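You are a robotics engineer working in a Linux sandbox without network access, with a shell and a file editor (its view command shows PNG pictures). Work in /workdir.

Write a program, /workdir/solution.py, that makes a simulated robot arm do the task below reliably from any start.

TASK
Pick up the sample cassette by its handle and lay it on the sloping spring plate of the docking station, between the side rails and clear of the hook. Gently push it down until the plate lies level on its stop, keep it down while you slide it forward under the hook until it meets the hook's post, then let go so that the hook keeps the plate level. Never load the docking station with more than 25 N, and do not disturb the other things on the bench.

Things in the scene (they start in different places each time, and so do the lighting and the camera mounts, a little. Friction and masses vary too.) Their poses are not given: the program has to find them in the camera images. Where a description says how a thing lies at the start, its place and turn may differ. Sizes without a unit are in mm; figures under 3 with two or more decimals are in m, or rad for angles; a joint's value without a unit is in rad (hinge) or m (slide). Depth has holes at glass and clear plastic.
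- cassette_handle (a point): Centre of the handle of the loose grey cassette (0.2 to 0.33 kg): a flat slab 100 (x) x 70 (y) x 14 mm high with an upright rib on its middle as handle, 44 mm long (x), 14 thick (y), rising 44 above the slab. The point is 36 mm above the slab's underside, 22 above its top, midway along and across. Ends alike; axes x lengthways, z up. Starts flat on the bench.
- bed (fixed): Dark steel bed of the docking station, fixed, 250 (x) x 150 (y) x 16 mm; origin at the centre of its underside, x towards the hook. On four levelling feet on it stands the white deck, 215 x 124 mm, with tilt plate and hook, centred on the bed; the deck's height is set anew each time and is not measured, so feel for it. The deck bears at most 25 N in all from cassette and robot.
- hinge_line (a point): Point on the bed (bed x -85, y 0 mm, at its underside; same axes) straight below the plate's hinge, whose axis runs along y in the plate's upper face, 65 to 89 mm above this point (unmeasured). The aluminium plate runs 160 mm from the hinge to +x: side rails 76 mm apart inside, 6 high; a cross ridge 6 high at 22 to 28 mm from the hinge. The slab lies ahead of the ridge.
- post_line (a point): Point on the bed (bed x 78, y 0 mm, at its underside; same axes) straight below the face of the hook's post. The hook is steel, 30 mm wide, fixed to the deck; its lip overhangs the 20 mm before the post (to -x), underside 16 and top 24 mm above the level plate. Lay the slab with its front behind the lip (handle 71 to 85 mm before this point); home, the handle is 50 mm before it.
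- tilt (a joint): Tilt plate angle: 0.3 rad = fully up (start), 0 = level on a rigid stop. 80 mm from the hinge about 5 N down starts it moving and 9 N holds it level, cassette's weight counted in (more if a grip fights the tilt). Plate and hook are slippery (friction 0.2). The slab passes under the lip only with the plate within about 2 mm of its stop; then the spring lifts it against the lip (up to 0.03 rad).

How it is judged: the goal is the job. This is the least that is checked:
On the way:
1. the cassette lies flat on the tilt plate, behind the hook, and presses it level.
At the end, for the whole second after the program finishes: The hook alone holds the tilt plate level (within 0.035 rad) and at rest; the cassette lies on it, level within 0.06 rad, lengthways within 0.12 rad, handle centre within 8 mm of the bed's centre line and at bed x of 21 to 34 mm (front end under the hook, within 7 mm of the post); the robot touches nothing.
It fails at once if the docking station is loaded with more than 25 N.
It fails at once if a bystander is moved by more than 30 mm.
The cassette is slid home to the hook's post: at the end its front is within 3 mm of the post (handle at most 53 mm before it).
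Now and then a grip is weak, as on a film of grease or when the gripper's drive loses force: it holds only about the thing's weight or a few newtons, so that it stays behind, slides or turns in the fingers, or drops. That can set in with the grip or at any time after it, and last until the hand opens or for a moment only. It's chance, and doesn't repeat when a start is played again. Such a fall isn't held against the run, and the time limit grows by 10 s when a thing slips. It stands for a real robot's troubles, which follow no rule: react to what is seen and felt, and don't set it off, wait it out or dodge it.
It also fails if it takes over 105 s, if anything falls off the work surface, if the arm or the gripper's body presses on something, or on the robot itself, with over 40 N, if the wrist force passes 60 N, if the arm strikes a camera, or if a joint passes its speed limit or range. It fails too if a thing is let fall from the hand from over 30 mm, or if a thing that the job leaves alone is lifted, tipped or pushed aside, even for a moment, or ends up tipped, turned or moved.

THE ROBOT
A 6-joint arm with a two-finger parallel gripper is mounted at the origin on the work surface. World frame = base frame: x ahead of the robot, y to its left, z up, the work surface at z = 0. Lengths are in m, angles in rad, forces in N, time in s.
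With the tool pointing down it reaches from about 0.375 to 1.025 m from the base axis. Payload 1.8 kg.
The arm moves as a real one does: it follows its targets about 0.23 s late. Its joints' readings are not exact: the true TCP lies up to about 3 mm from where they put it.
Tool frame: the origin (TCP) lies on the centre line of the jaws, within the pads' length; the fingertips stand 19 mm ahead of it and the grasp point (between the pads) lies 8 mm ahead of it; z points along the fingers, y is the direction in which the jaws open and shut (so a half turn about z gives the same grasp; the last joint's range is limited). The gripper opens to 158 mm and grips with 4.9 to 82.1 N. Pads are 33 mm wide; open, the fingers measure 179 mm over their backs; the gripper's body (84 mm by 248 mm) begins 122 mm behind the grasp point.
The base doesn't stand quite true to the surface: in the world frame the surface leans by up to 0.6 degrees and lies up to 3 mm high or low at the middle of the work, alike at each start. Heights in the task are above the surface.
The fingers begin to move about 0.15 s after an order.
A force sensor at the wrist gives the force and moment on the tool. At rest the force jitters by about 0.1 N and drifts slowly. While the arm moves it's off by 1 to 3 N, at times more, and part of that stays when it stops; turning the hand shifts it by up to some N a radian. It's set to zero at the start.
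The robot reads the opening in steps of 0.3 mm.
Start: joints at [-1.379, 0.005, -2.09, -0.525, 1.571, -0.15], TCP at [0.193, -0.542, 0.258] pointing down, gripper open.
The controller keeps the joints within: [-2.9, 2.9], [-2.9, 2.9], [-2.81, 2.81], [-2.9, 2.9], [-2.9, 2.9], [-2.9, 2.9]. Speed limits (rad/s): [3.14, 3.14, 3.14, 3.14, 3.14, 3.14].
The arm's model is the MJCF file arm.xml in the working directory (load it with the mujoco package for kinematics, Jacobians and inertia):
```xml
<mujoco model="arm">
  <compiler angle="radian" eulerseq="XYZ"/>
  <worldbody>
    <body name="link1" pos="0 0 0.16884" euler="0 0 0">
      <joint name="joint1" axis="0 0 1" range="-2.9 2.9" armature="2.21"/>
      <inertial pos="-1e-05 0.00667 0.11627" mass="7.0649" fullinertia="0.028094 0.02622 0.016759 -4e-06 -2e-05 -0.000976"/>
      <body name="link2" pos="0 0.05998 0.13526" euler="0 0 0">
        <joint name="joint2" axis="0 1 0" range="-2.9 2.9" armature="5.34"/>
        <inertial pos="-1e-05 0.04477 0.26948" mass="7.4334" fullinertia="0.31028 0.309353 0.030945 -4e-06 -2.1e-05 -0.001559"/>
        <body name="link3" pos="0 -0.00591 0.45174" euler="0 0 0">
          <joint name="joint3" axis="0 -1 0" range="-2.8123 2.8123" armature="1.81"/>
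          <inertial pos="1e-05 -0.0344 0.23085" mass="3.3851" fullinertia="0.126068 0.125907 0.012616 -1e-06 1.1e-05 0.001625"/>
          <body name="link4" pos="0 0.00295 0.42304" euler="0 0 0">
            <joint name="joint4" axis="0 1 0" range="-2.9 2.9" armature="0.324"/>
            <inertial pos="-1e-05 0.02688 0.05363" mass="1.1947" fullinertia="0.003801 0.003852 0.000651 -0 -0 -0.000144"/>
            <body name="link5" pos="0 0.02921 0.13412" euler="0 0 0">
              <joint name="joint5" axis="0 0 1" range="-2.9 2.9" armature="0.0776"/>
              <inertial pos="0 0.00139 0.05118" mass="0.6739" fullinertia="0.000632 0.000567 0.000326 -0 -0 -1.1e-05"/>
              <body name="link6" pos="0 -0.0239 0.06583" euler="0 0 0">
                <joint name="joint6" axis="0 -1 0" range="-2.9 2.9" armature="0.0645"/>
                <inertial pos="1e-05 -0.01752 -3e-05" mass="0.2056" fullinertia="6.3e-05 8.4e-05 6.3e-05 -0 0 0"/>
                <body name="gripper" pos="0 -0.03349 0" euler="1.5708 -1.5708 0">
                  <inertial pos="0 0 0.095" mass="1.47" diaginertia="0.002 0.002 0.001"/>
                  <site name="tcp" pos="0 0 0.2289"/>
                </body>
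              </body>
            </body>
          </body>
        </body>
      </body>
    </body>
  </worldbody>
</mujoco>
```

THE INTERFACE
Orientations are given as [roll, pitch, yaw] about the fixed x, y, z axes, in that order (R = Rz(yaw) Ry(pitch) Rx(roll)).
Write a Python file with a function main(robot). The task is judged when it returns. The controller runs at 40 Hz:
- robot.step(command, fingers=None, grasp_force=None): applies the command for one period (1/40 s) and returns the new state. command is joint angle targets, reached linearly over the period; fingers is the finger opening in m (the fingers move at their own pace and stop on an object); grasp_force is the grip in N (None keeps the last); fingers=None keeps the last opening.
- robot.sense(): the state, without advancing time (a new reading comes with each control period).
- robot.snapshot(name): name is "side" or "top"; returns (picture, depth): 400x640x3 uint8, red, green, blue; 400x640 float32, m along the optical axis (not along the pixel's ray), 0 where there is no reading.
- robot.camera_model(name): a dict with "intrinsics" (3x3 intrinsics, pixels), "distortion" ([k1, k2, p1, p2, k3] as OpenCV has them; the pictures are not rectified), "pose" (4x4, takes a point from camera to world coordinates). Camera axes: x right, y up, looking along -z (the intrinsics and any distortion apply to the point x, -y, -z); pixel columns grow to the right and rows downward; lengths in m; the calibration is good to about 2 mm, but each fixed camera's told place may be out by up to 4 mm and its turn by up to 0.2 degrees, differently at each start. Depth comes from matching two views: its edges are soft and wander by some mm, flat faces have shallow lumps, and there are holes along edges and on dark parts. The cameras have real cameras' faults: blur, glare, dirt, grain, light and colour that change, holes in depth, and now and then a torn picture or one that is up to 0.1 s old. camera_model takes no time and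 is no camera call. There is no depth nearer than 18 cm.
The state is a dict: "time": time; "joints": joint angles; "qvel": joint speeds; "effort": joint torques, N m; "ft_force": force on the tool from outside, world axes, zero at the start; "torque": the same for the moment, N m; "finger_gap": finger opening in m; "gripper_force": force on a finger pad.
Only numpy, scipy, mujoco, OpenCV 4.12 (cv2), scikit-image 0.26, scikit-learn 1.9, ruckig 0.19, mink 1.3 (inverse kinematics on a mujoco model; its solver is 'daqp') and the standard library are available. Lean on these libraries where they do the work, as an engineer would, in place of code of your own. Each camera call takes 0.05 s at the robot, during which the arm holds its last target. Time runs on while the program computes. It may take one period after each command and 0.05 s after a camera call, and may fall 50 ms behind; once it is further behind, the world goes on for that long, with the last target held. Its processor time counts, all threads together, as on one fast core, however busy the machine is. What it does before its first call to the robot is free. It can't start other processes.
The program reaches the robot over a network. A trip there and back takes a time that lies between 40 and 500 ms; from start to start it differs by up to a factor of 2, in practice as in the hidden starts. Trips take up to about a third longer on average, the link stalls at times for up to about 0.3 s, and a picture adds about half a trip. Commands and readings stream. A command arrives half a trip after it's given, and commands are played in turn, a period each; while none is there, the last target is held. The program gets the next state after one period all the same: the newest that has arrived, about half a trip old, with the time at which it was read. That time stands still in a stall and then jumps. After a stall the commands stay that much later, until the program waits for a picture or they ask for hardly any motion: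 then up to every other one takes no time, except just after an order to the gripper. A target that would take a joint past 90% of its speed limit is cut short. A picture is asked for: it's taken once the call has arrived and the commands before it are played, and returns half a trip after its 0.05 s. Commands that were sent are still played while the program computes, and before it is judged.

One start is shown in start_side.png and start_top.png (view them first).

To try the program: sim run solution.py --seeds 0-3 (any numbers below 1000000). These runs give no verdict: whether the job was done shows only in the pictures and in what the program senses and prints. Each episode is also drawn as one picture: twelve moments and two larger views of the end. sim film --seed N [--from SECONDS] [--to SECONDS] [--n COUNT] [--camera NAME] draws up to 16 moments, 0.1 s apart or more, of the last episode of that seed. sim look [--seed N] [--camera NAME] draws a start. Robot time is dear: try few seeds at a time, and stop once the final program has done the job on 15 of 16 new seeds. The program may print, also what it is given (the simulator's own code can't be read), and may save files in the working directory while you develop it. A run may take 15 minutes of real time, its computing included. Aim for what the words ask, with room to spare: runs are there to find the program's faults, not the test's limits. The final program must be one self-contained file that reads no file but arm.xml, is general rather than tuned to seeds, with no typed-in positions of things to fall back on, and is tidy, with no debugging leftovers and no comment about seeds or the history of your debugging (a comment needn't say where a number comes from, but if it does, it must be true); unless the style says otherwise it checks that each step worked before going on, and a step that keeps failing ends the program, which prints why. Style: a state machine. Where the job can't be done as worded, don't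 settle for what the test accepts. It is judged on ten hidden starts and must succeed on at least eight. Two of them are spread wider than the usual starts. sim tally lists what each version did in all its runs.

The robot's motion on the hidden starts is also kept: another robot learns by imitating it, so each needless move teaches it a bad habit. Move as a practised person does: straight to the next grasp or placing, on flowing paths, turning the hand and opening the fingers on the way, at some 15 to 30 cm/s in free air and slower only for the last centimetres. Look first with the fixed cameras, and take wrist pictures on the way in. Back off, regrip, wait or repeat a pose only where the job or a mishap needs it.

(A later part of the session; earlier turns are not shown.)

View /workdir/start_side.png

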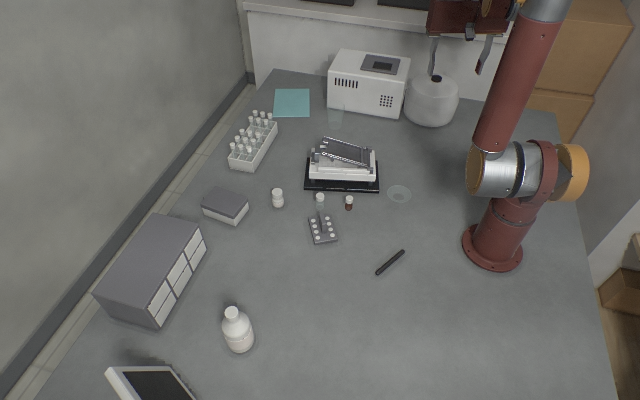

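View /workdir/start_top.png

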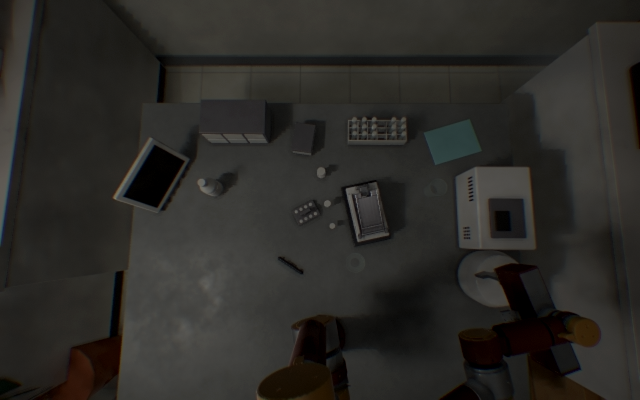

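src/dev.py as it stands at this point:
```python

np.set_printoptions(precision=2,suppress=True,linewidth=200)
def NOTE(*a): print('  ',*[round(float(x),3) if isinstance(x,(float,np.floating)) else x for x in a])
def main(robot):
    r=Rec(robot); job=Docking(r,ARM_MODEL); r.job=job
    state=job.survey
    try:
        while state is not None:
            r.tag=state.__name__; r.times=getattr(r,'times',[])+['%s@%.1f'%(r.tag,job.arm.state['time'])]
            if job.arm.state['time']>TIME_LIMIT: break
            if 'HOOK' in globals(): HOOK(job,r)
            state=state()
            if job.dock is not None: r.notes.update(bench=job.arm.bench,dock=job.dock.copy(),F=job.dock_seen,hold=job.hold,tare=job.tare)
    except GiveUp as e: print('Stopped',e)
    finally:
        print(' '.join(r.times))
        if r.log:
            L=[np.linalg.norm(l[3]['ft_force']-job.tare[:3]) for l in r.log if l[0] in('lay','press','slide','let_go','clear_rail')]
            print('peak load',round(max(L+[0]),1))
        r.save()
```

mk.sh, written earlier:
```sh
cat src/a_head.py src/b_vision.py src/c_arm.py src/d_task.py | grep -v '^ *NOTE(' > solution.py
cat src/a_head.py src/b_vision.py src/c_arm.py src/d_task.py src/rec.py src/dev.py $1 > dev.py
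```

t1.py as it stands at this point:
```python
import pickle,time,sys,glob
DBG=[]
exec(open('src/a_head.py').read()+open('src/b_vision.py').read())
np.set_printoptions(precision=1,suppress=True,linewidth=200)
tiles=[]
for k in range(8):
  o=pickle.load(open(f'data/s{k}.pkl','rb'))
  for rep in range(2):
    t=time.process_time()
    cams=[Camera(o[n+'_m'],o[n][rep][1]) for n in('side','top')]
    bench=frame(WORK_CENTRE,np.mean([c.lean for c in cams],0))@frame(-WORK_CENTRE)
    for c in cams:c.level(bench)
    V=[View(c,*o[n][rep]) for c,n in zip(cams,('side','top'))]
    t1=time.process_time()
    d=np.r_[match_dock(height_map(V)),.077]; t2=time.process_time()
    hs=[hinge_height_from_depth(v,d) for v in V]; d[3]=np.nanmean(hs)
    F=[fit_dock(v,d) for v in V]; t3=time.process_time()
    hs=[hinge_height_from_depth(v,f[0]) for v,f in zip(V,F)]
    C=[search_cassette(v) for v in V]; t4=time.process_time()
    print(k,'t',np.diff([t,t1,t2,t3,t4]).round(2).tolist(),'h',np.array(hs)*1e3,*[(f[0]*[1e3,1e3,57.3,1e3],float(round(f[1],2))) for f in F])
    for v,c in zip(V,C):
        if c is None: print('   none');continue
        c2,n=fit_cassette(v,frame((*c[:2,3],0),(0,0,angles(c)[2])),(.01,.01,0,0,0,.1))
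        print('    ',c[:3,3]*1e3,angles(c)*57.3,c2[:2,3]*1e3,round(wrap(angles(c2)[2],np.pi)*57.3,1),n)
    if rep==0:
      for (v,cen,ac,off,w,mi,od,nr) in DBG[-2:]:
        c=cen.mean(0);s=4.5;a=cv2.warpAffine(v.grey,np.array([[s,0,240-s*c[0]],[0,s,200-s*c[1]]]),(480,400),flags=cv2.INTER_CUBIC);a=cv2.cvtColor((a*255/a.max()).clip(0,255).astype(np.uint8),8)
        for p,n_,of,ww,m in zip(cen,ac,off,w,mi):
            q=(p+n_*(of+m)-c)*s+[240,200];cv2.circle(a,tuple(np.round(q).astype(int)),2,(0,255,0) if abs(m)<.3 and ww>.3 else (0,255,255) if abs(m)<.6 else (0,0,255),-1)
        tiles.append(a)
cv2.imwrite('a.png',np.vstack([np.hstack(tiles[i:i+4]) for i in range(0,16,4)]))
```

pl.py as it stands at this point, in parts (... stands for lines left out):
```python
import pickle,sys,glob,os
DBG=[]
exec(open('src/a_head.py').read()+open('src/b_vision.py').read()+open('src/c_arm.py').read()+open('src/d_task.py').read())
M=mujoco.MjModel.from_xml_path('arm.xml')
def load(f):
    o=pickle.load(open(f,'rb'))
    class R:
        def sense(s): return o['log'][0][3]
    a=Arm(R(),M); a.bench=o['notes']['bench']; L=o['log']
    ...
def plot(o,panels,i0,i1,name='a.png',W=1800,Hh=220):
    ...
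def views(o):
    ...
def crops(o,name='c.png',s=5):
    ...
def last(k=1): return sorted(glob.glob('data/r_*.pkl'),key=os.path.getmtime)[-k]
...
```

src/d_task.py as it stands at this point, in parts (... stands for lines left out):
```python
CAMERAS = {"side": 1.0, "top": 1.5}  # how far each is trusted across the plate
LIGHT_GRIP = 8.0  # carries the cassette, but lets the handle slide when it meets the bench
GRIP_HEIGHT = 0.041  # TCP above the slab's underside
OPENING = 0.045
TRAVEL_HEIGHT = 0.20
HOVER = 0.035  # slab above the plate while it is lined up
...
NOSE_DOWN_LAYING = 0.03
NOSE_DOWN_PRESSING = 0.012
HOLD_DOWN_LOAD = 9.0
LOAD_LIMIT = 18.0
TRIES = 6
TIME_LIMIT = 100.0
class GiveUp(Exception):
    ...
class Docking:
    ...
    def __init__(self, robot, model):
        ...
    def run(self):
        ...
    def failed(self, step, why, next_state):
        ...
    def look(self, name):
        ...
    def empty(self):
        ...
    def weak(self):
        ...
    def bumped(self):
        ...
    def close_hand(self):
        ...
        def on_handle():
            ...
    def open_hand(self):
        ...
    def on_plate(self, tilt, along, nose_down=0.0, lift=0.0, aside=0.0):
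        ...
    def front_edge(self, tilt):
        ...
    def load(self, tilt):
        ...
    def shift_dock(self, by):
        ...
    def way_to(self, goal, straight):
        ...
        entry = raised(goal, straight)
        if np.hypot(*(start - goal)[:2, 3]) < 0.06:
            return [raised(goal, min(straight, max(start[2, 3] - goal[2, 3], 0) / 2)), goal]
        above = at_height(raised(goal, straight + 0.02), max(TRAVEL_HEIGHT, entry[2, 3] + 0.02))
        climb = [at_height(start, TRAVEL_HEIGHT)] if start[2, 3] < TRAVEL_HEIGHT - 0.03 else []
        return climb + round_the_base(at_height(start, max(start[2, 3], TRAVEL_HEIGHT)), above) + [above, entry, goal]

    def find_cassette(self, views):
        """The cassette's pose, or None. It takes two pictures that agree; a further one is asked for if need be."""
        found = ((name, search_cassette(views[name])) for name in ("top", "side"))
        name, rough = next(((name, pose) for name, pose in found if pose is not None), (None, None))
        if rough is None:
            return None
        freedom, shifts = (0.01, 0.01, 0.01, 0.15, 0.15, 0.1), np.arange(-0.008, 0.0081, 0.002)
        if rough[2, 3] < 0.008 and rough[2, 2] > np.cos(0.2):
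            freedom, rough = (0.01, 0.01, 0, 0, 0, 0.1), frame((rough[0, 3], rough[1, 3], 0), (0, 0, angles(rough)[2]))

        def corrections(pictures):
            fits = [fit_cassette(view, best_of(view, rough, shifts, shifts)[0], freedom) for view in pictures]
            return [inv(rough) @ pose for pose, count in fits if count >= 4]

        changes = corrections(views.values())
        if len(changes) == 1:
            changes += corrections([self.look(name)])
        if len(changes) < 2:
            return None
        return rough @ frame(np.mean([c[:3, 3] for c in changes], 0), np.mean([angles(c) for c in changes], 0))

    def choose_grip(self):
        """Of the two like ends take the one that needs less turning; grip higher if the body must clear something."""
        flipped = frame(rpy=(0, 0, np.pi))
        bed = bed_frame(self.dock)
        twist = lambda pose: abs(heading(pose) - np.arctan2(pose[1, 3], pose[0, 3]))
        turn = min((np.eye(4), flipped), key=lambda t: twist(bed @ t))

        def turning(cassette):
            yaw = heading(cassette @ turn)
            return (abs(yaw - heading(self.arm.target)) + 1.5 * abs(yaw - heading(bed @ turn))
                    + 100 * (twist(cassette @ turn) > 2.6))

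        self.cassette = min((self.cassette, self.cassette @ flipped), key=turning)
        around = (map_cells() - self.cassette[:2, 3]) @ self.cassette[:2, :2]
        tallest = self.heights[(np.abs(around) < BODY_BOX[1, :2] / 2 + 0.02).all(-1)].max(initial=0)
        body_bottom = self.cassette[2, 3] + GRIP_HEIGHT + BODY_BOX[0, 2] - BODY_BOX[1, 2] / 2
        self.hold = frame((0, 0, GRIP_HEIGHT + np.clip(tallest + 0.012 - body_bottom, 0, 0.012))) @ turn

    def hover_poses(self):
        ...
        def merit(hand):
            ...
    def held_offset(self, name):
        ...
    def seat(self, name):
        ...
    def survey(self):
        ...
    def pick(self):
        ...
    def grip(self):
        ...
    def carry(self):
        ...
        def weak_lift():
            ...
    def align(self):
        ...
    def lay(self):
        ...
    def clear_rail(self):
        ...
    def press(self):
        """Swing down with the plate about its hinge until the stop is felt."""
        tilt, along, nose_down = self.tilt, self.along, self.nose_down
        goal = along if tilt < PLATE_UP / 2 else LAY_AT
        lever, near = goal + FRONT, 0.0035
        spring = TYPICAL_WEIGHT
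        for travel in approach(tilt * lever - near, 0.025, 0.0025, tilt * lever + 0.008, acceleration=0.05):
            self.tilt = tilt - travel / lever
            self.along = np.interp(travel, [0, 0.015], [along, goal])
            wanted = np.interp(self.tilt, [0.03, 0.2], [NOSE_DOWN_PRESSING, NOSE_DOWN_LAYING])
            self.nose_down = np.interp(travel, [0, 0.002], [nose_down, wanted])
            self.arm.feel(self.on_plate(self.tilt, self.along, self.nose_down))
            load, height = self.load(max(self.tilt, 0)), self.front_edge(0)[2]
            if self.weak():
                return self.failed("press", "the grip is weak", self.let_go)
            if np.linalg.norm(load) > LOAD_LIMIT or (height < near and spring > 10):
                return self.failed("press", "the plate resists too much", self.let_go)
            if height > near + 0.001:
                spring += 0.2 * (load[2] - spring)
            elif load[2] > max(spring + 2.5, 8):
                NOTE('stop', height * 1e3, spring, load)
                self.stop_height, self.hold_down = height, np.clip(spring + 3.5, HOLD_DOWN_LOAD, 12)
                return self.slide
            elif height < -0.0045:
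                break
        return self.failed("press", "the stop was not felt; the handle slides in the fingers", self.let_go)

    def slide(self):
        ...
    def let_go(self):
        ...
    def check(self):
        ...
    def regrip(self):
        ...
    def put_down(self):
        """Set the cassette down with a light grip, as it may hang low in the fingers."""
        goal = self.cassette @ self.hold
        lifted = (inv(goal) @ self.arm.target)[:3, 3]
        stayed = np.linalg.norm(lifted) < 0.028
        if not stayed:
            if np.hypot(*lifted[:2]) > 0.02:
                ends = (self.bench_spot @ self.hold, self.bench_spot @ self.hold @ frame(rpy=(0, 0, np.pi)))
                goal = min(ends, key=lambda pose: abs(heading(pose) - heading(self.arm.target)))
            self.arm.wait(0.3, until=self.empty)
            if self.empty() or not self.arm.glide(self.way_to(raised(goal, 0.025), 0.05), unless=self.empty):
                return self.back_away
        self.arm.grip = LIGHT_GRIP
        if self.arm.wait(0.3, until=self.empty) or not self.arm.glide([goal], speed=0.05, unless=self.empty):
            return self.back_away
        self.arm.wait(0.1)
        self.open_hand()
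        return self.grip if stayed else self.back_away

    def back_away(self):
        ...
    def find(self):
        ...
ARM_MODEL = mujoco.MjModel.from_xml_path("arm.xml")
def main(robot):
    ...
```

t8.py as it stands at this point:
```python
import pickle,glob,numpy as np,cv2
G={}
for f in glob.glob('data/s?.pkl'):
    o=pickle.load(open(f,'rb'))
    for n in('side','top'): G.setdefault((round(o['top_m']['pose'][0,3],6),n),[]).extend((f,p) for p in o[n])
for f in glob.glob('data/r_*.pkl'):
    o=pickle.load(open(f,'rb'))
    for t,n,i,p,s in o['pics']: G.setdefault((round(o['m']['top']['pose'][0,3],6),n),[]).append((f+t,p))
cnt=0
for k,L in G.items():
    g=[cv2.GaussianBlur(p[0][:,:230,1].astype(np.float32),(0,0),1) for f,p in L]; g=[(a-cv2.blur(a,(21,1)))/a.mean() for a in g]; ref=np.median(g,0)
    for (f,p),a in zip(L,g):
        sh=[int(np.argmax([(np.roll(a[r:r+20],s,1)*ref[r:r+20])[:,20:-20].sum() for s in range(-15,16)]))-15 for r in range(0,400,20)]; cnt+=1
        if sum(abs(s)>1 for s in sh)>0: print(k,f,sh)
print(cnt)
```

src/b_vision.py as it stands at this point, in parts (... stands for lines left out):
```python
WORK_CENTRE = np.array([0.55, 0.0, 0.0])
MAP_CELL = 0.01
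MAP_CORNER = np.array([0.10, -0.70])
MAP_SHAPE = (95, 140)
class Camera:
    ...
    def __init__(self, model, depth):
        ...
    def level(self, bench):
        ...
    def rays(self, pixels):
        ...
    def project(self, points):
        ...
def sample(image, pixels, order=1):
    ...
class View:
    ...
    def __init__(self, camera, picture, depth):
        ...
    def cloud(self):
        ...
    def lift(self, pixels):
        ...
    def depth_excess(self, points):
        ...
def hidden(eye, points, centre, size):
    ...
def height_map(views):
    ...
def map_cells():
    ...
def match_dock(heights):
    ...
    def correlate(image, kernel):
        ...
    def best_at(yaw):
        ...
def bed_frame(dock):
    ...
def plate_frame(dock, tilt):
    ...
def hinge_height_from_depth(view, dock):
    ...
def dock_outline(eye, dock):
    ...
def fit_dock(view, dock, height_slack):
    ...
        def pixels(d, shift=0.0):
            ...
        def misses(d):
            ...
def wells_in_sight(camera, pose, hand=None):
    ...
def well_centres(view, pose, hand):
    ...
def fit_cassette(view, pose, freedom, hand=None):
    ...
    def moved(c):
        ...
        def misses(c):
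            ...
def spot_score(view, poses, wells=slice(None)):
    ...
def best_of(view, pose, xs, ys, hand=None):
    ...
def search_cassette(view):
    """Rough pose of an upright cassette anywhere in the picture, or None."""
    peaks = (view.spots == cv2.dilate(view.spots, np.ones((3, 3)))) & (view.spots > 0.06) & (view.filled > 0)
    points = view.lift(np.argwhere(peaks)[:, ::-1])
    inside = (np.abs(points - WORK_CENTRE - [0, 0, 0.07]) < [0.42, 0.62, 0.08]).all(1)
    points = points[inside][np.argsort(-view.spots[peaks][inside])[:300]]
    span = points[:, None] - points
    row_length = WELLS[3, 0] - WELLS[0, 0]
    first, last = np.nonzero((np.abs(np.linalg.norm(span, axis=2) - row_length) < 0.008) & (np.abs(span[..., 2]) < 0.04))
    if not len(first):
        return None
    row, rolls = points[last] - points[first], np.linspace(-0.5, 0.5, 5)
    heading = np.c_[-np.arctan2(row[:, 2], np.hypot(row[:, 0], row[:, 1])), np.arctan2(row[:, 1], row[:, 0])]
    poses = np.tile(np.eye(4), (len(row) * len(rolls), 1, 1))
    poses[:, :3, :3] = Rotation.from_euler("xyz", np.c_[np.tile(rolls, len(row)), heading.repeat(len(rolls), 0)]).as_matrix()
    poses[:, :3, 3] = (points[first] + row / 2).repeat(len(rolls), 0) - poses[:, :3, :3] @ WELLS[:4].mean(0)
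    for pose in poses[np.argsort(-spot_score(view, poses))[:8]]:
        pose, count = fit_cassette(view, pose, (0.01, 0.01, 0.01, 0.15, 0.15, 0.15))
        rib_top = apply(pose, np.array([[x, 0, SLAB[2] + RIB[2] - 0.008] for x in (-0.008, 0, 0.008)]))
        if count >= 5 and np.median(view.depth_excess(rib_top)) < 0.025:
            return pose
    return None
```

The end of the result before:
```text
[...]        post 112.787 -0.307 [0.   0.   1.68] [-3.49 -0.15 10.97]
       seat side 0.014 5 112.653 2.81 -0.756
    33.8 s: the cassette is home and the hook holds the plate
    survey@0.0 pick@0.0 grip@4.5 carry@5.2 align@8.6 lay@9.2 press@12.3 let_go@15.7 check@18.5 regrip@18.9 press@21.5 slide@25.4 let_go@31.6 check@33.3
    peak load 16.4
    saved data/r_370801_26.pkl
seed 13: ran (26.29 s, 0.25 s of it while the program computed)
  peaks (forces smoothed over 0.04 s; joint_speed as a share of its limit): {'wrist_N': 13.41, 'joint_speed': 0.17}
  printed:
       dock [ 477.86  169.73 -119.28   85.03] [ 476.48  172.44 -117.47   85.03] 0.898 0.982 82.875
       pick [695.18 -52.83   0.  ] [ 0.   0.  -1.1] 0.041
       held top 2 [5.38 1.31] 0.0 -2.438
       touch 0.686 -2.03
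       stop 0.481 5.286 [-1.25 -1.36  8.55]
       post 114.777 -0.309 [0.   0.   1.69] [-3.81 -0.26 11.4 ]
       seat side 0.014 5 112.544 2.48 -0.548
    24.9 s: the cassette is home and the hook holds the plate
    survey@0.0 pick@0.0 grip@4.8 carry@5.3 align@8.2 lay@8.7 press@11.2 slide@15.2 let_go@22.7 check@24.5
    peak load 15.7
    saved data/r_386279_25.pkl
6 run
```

```bash
cd /workdir; cat > t9.py <<'E'
from pl import *
np.set_printoptions(precision=2,suppress=True,linewidth=200)
o=load('data/r_370801_26.pkl'); i0=int(np.argmax(o['tag']=='lay'))
pit=lambda A:np.array([angles(p)[1] for p in A])
plot(o,[('pos',((o['P'][:,:3,3]-[.085,0,.041])*1e3).clip(-8,35)),('cmd-meas',np.clip((o['C']-o['P'])[:,:3,3]*1e3,-5,5)),('pitch',np.c_[pit(o['P']),pit(o['C'])].clip(-.05,1)),('F',o['F']),('T',o['T']),('gap,gf',np.c_[np.minimum(o['gap']*1e3,50),o['gf']])],i0,i0+700)
T=[]
for f in('data/r_360299_24.pkl','data/r_359216_23.pkl'):
  o=load(f)
  for tag,n,i,v,p,st in views(o):
    if tag not in('survey','find'): continue
    s=search_cassette(v); print(tag,n,None if s is None else (s[:3,3]*1e3,angles(s)))
    c=v.camera.project(np.array([.594,-.206,.02] if '24' in f else [.396,.144,.02])); k=5
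    T.append(cv2.warpAffine(p[0][...,::-1],np.array([[k,0,200-k*c[0]],[0,k,200-k*c[1]]]),(400,400),flags=cv2.INTER_CUBIC))
while len(T)%4:T.append(T[0]*0)
cv2.imwrite('c.png',np.vstack([np.hstack(T[i:i+4]) for i in range(0,len(T),4)]))
E
python t9.py
```

View /workdir/a.png

View /workdir/c.png

```text
survey side (array([ 592.02, -195.14,    0.25]), array([-0.02,  0.  , -2.72]))
survey top (array([ 596.6 , -210.45,   -7.1 ]), array([-0.49,  0.03,  0.4 ]))
find side None
find top None
find side (array([ 592.62, -202.65,   -0.93]), array([-0.03, -0.  , -2.74]))
find top (array([ 593.63, -209.81,    1.04]), array([-0.01, -0.01,  0.4 ]))
survey side (array([398.81, 141.05,   0.56]), array([-0.01,  0.03,  2.69]))
survey top (array([392.82, 146.26,  -1.68]), array([ 0.3 ,  0.02, -0.46]))
```

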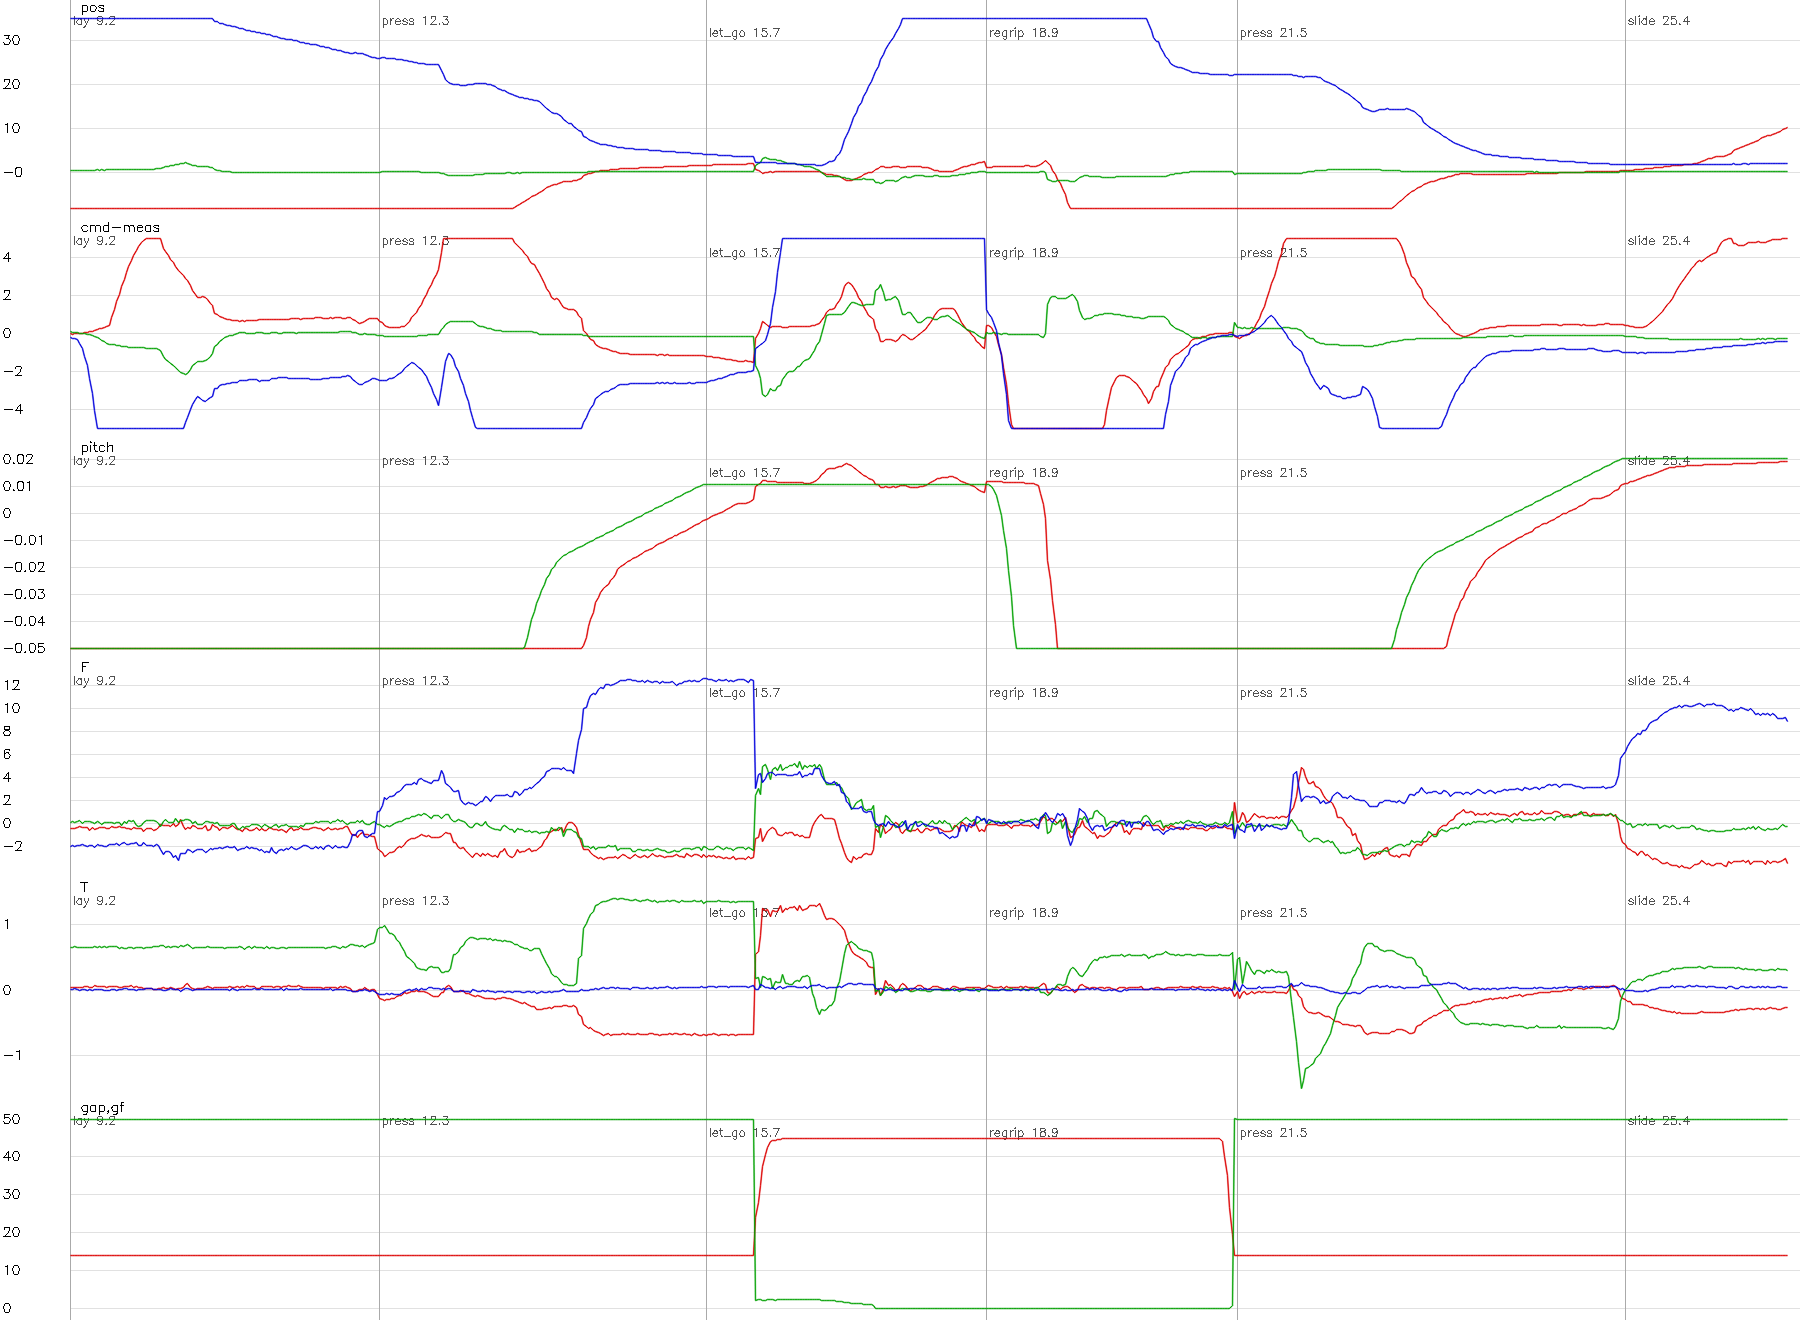

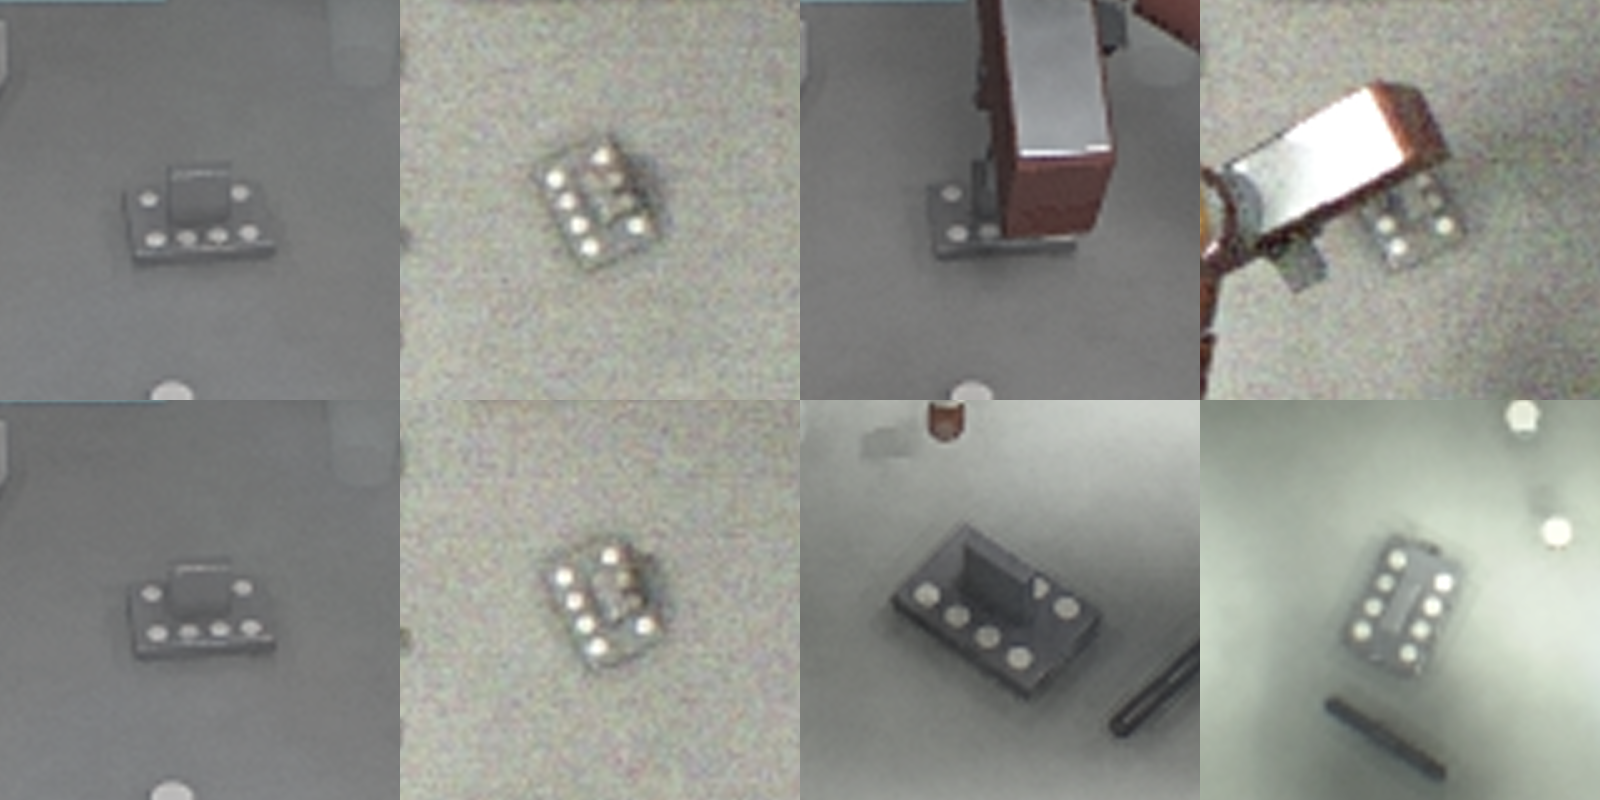

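```bash
cd /workdir; cat > ed.py <<'E'
def sub(s,a,b):
    assert s.count(a)==1,(s.count(a),a); return s.replace(a,b)
def between(s,a,b,new):
    i=s.index(a); j=s.index(b,i); return s[:i]+new+s[j:]
E
python - <<'E'
from ed import *
s=open('src/b_vision.py').read()
s+='''

def confirm_cassette(view, guess, flat):
    """Fit a guessed pose to one picture without letting it tilt further. Gives the pose and its count of wells."""
    shifts = np.arange(-0.010, 0.0101, 0.002)
    freedom = (0.01, 0.01, 0, 0, 0, 0.1) if flat else (0.01, 0.01, 0.005, 0.01, 0.01, 0.1)
    return fit_cassette(view, best_of(view, guess, shifts, shifts)[0], freedom)


def cassette_guesses(views):
    """Poses that the cassette may have, each with whether it lies flat on the bench.

    One picture alone can mistake the tilt, so a pose near the bench is also offered as lying flat.
    """
    guesses = []
    for pose in map(search_cassette, views):
        if pose is not None:
            x, y, z = apply(pose, WELLS.mean(0))
            if z < SLAB[2] + 0.015:
                guesses.append((frame((x, y, 0), (0, 0, angles(pose)[2])), True))
            if z > SLAB[2] + 0.005 or pose[2, 2] < np.cos(0.1):
                guesses.append((pose, False))
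    return guesses
'''
open('src/b_vision.py','w').write(s)
s=open('src/d_task.py').read()
s=between(s,"    def find_cassette","    def choose_grip",'''    def find_cassette(self, views):
        """The cassette's pose, or None. It takes two pictures that agree; a further one is asked for if need be."""
        best_score, guess, flat, fits = 0, None, None, []
        for pose, is_flat in cassette_guesses(views.values()):
            tried = [(name, *confirm_cassette(view, pose, is_flat)) for name, view in views.items()]
            tried = [fit for fit in tried if fit[2] >= 4]
            score = sum(fit[2] for fit in tried) * (1.3 if is_flat else 1)
            if score > best_score:
                best_score, guess, flat, fits = score, pose, is_flat, tried
        if len(fits) == 1:
            fits.append((fits[0][0], *confirm_cassette(self.look(fits[0][0]), guess, flat)))
        if not fits or fits[-1][2] < 4:
            return None
        changes = [inv(guess) @ pose for _, pose, _ in fits]
        return guess @ frame(np.mean([c[:3, 3] for c in changes], 0), np.mean([angles(c) for c in changes], 0))

''')
s=sub(s,'''            wanted = np.interp(self.tilt, [0.03, 0.2], [NOSE_DOWN_PRESSING, NOSE_DOWN_LAYING])
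''','''            # Near the stop the hand turns more slowly, so it ends all but level whatever the stop's true height.
            wanted = min(NOSE_DOWN_PRESSING + self.tilt * 2 / 3, NOSE_DOWN_LAYING)
''')
s=sub(s,'''        stayed = np.linalg.norm(lifted) < 0.028
        if not stayed:
''','''        low = np.linalg.norm(lifted) < 0.028
        stayed = low and self.weak()
        if not low:
''')
open('src/d_task.py','w').write(s)
E
cat > t10.py <<'E'
from pl import *
import time
np.set_printoptions(precision=2,suppress=True,linewidth=200)
def NOTE(*a): pass
import pl; pl.NOTE=NOTE
for f in sorted(glob.glob('data/r_*.pkl'),key=os.path.getmtime)[int(sys.argv[1]):]:
    o=load(f); VV=views(o); VV=[x for x in VV if x[0] in('','survey','find')]
    k=0
    while k+1<len(VV):
        if not(VV[k][1]=='side' and VV[k+1][1]=='top'): k+=1; continue
        V={x[1]:x[3] for x in VV[k:k+2]}; k+=2
        class J:
            extra=0
            def look(s,n): s.extra+=1; return V[n]
        j=J(); t=time.process_time(); c=Docking.find_cassette(j,V); t=time.process_time()-t
        G=cassette_guesses(V.values())
        print(f,VV[k-1][0],None if c is None else (c[:3,3]*1e3,angles(c)),j.extra,round(t,2),[(fl,[confirm_cassette(v,g,fl)[1] for v in V.values()]) for g,fl in G])
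E
OMP_NUM_THREADS=1 python t10.py 3
```

```text
data/r_351367_13.pkl survey (array([564.29, -89.25,   0.  ]), array([ 0. ,  0. , -2.2])) 0 0.15 [(True, [5, 7]), (True, [5, 7])]
data/r_360853_14.pkl survey (array([557.47, 141.95,   0.  ]), array([ 0.  ,  0.  , -3.08])) 0 0.12 [(True, [5, 7]), (True, [5, 7])]
data/r_353494_15.pkl survey (array([479.59, 291.56,   0.  ]), array([0.  , 0.  , 2.31])) 0 0.12 [(True, [6, 5]), (True, [6, 5])]
data/r_367428_16.pkl survey (array([539.38, 318.92,   0.  ]), array([ 0.  ,  0.  , -1.33])) 0 0.12 [(True, [8, 5]), (True, [8, 5])]
data/r_362158_17.pkl survey (array([ 586.83, -161.21,    0.  ]), array([ 0.  ,  0.  , -2.11])) 0 0.13 [(True, [5, 6]), (True, [5, 6])]
data/r_375172_18.pkl survey (array([ 627.16, -307.16,    0.  ]), array([0.  , 0.  , 1.77])) 0 0.12 [(True, [8, 8]), (True, [8, 8])]
data/r_375172_18.pkl find (array([ 628.24, -305.5 ,    0.  ]), array([ 0.  ,  0.  , -1.38])) 0 0.13 [(True, [8, 6]), (True, [8, 6])]
data/r_375172_18.pkl find (array([ 629.05, -304.53,    0.  ]), array([ 0. ,  0. , -1.4])) 0 0.13 [(True, [7, 6]), (True, [7, 6])]
data/r_389911_19.pkl survey (array([578.13, 202.17,   0.  ]), array([0.  , 0.  , 2.98])) 0 0.14 [(True, [5, 5]), (True, [5, 5]), (False, [4, 5])]
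data/r_351072_20.pkl survey (array([ 477.25, -146.94,    0.  ]), array([ 0. ,  0. , -2.8])) 0 0.15 [(True, [5, 8]), (True, [5, 8])]
data/r_351072_20.pkl find (array([ 477.5 , -145.06,    0.  ]), array([ 0.  ,  0.  , -2.81])) 1 0.21 [(True, [5, 0])]
data/r_387896_21.pkl survey (array([524.11, 183.8 ,   0.  ]), array([0.  , 0.  , 2.72])) 0 0.13 [(True, [5, 8]), (True, [5, 8])]
data/r_381720_22.pkl survey (array([555.28, 123.04,   0.  ]), array([0.  , 0.  , 2.61])) 0 0.12 [(True, [5, 8]), (True, [5, 8])]
data/r_359216_23.pkl survey (array([394.79, 141.58,   0.  ]), array([0.  , 0.  , 2.68])) 0 0.14 [(True, [5, 8]), (True, [5, 8]), (False, [4, 6])]
data/r_360299_24.pkl survey (array([ 592.93, -199.55,    0.  ]), array([ 0.  ,  0.  , -2.72])) 0 0.14 [(True, [5, 5]), (True, [5, 5]), (False, [4, 5])]
data/r_360299_24.pkl find None 0 0.08 []
data/r_360299_24.pkl find (array([ 593.16, -206.19,    0.  ]), array([ 0.  ,  0.  , -2.74])) 0 0.11 [(True, [5, 5]), (True, [5, 5])]
data/r_386279_25.pkl survey (array([695.18, -52.82,   0.  ]), array([0.  , 0.  , 2.05])) 0 0.12 [(True, [8, 5]), (True, [8, 5])]
data/r_370801_26.pkl survey (array([ 601.82, -128.26,    0.  ]), array([ 0.  ,  0.  , -2.12])) 0 0.11 [(True, [4, 6])]
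```

```bash
cd /workdir; python - <<'E'
from ed import *
s=open('src/b_vision.py').read()
s=sub(s,"        if count >= 5 and np.median(view.depth_excess(rib_top)) < 0.025:","        enough = np.clip(wells_in_sight(view.camera, pose).sum(), 4, 5)\n        if count >= enough and np.median(view.depth_excess(rib_top)) < 0.025:")
open('src/b_vision.py','w').write(s)
E
sh mk.sh; sim run dev.py --seeds 11,12,14-17 | grep -v drawn
```

```text
seed 11: ran (47.68 s, 0.51 s of it while the program computed)
  peaks (forces smoothed over 0.04 s; joint_speed as a share of its limit): {'wrist_N': 12.61, 'joint_speed': 0.44}
  printed:
       dock [ 532.73 -145.01 6049.75   77.29] [ 525.17 -144.02 6050.81   77.29] 0.959 0.932 76.765
       pick [394.79 141.58   0.  ] [ 0.    0.   -0.46] 0.041
    7.2 s, carry: the grip went weak or was knocked
       pick [400.03 139.62   0.  ] [ 0.    0.   -0.47] 0.041
       held side 5 [-3.95 -0.78] -0.013 -1.295
       touch -0.12 -3.03
       stop -4.51 9.143 [ 0.29  0.97 11.93]
    27.9 s, slide: the post was not felt; the handle slides in the fingers
       seat side 0.3 5 77.368 2.578 -0.273
    31.0 s, check: the cassette is on the plate but not home
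       stop -1.896 4.637 [-1.38  0.79  8.11]
       post 113.222 -0.314 [0.   0.   0.92] [-3.37 -0.67 10.98]
       seat side 0.014 5 111.725 0.183 0.373
    46.2 s: the cassette is home and the hook holds the plate
    survey@0.0 pick@0.0 grip@5.0 carry@5.7 put_down@7.2 back_away@10.4 find@11.8 pick@12.8 grip@14.2 carry@14.8 align@17.4 lay@17.6 press@20.7 slide@27.0 let_go@27.9 check@30.6 regrip@31.0 press@33.5 slide@38.5 let_go@44.1 check@45.8
    peak load 15.2
    saved data/r_359216_31.pkl
seed 12: ran (25.98 s, 0.4 s of it while the program computed)
  peaks (forces smoothed over 0.04 s; joint_speed as a share of its limit): {'wrist_N': 14.79, 'joint_speed': 0.3}
  printed:
       dock [ 538.26  185.29 6124.76   79.31] [ 534.75  184.01 6121.8    79.31] 0.959 1.0 75.246
       pick [ 601.82 -128.26    0.  ] [ 0.    0.   -2.12] 0.041
       held top 2 [3.1  0.52] 0.0 0.828
       touch -1.485 -4.405
       stop 0.383 4.864 [-1.43 -1.13  8.13]
       post 113.079 -0.34 [ 0.   -0.02  1.67] [-4.55 -1.56 11.26]
       seat side 0.014 5 112.694 2.478 -0.93
    24.5 s: the cassette is home and the hook holds the plate
    survey@0.0 pick@0.0 grip@4.7 carry@5.3 align@8.7 lay@9.3 press@12.3 slide@16.0 let_go@22.4 check@24.1
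    peak load 16.7
    saved data/r_370801_27.pkl
seed 14: ran (25.65 s, 0.35 s of it while the program computed)
  peaks (forces smoothed over 0.04 s; joint_speed as a share of its limit): {'wrist_N': 13.27, 'joint_speed': 0.31}
  printed:
       dock [535.04  86.46 181.99  66.92] [532.87  87.95 181.99  66.92] 0.98 0.963 65.132
       pick [ 535.75 -161.67    0.  ] [ 0.    0.   -1.72] 0.041
       held side 5 [4.   1.57] -0.014 -2.152
       held top 2 [5.03 1.58] 0.0 -0.313
       touch 0.281 -2.53
       stop 0.654 4.799 [-0.76  0.93  8.42]
       post 113.908 -0.235 [0.   0.   1.59] [-3.71 -0.67 11.42]
       seat side 0.014 5 113.117 0.643 -0.305
    24.2 s: the cassette is home and the hook holds the plate
    survey@0.0 pick@0.0 grip@4.3 carry@4.9 align@8.0 lay@8.9 press@11.6 slide@15.3 let_go@22.1 check@23.8
    peak load 16.0
    saved data/r_382691_28.pkl
seed 15: ran (26.59 s, 0.38 s of it while the program computed)
  peaks (forces smoothed over 0.04 s; joint_speed as a share of its limit): {'wrist_N': 12.98, 'joint_speed': 0.28}
  printed:
       dock [ 589.39 -195.71 6055.48   86.01] [ 594.49 -202.01 6058.93   86.01] 0.88 0.722 84.427
       pick [430.15 229.98   0.  ] [ 0.    0.   -0.46] 0.041
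       held side 4 [1.04 3.63] -0.023 4.377
       touch -1.072 -4.28
       stop 0.434 5.204 [-0.53  0.56  8.01]
       post 112.815 -0.265 [0.   0.   1.03] [-3.37 -0.05 11.1 ]
       seat side 0.014 3 112.587 -0.215 -1.041
       seat top 0.014 3 91.034 -0.285 0.584
       seat side 0.014 4 112.331 -0.197 -1.086
    25.2 s: the cassette is home and the hook holds the plate
    survey@0.0 pick@0.0 grip@5.5 carry@6.2 align@9.2 lay@9.9 press@12.9 slide@16.7 let_go@22.2 check@23.9
    peak load 15.1
    saved data/r_357520_29.pkl
seed 16: ran (25.55 s, 0.33 s of it while the program computed)
  peaks (forces smoothed over 0.04 s; joint_speed as a share of its limit): {'wrist_N': 12.61, 'joint_speed': 0.38}
  printed:
       dock [442.99 221.15 -75.32  82.26] [441.72 225.62 -77.46  82.26] 0.854 0.964 81.958
       pick [ 620.35 -167.92    0.  ] [0.   0.   0.98] 0.041
       held top 2 [ 2.33 -2.82] 0.0 -1.792
       touch 0.202 -2.905
       stop 0.322 4.683 [-1.58 -1.58  8.5 ]
       post 113.136 -0.276 [0.   0.   0.91] [-3.76 -0.29 10.99]
       seat side 0.014 5 113.299 2.865 0.147
    24.1 s: the cassette is home and the hook holds the plate
    survey@0.0 pick@0.0 grip@5.0 carry@5.6 align@8.8 lay@9.5 press@12.1 slide@16.0 let_go@22.0 check@23.7
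    peak load 15.7
    saved data/r_362181_30.pkl
seed 17: ran (35.7 s, 0.43 s of it while the program computed)
  peaks (forces smoothed over 0.04 s; joint_speed as a share of its limit): {'wrist_N': 12.75, 'joint_speed': 0.32}
  printed:
       dock [ 600.77 -163.31  -65.09   80.02] [ 599.37 -163.04  -64.23   80.02] 0.98 1.0 80.44
       pick [436.48 145.25   0.  ] [0.   0.   0.83] 0.041
    7.8 s, carry: the grip went weak or was knocked
       pick [435.15 146.09   0.  ] [0.   0.   0.82] 0.041
       held side 5 [-2.38  3.38] -0.006 -4.979
       touch -1.097 -4.28
       stop -1.069 5.382 [-0.87  1.03  8.57]
       post 111.868 -0.302 [0.   0.   1.11] [-3.41 -0.09 11.1 ]
       seat side 0.014 5 112.449 -2.223 -1.361
    34.2 s: the cassette is home and the hook holds the plate
    survey@0.0 pick@0.0 grip@5.6 carry@6.2 put_down@7.8 back_away@11.1 find@12.5 pick@13.9 grip@15.3 carry@16.0 align@18.8 lay@19.5 press@22.4 slide@26.9 let_go@32.0 check@33.8
    peak load 15.8
    saved data/r_390445_32.pkl
6 run
```

```bash
cd /workdir; cat > t9.py <<'E'
from pl import *
o=load('data/r_359216_31.pkl'); i0=int(np.argmax(o['tag']=='lay'))
plot(o,[('pos',((o['P'][:,:3,3]-[.085,0,.041])*1e3).clip(-8,35)),('F',o['F']),('T',o['T']),('gap,gf',np.c_[np.minimum(o['gap']*1e3,50),o['gf']])],i0,i0+520,'a1.png',Hh=180)
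I=[cv2.imread('a1.png')]
for f in ('data/r_359216_31.pkl','data/r_390445_32.pkl'):
    o=load(f); i0=int(np.argmax(o['tag']=='grip'))
    plot(o,[('z',o['P'][:,2,3]*1e3),('F',o['F']),('gap,gf',np.c_[np.minimum(o['gap']*1e3,50),o['gf']])],i0,i0+300,'a1.png',Hh=130); I.append(cv2.imread('a1.png'))
cv2.imwrite('a.png',np.vstack(I))
crops(load('data/r_357520_29.pkl'),s=7)
E
python t9.py
```

View /workdir/a.png

View /workdir/c.png

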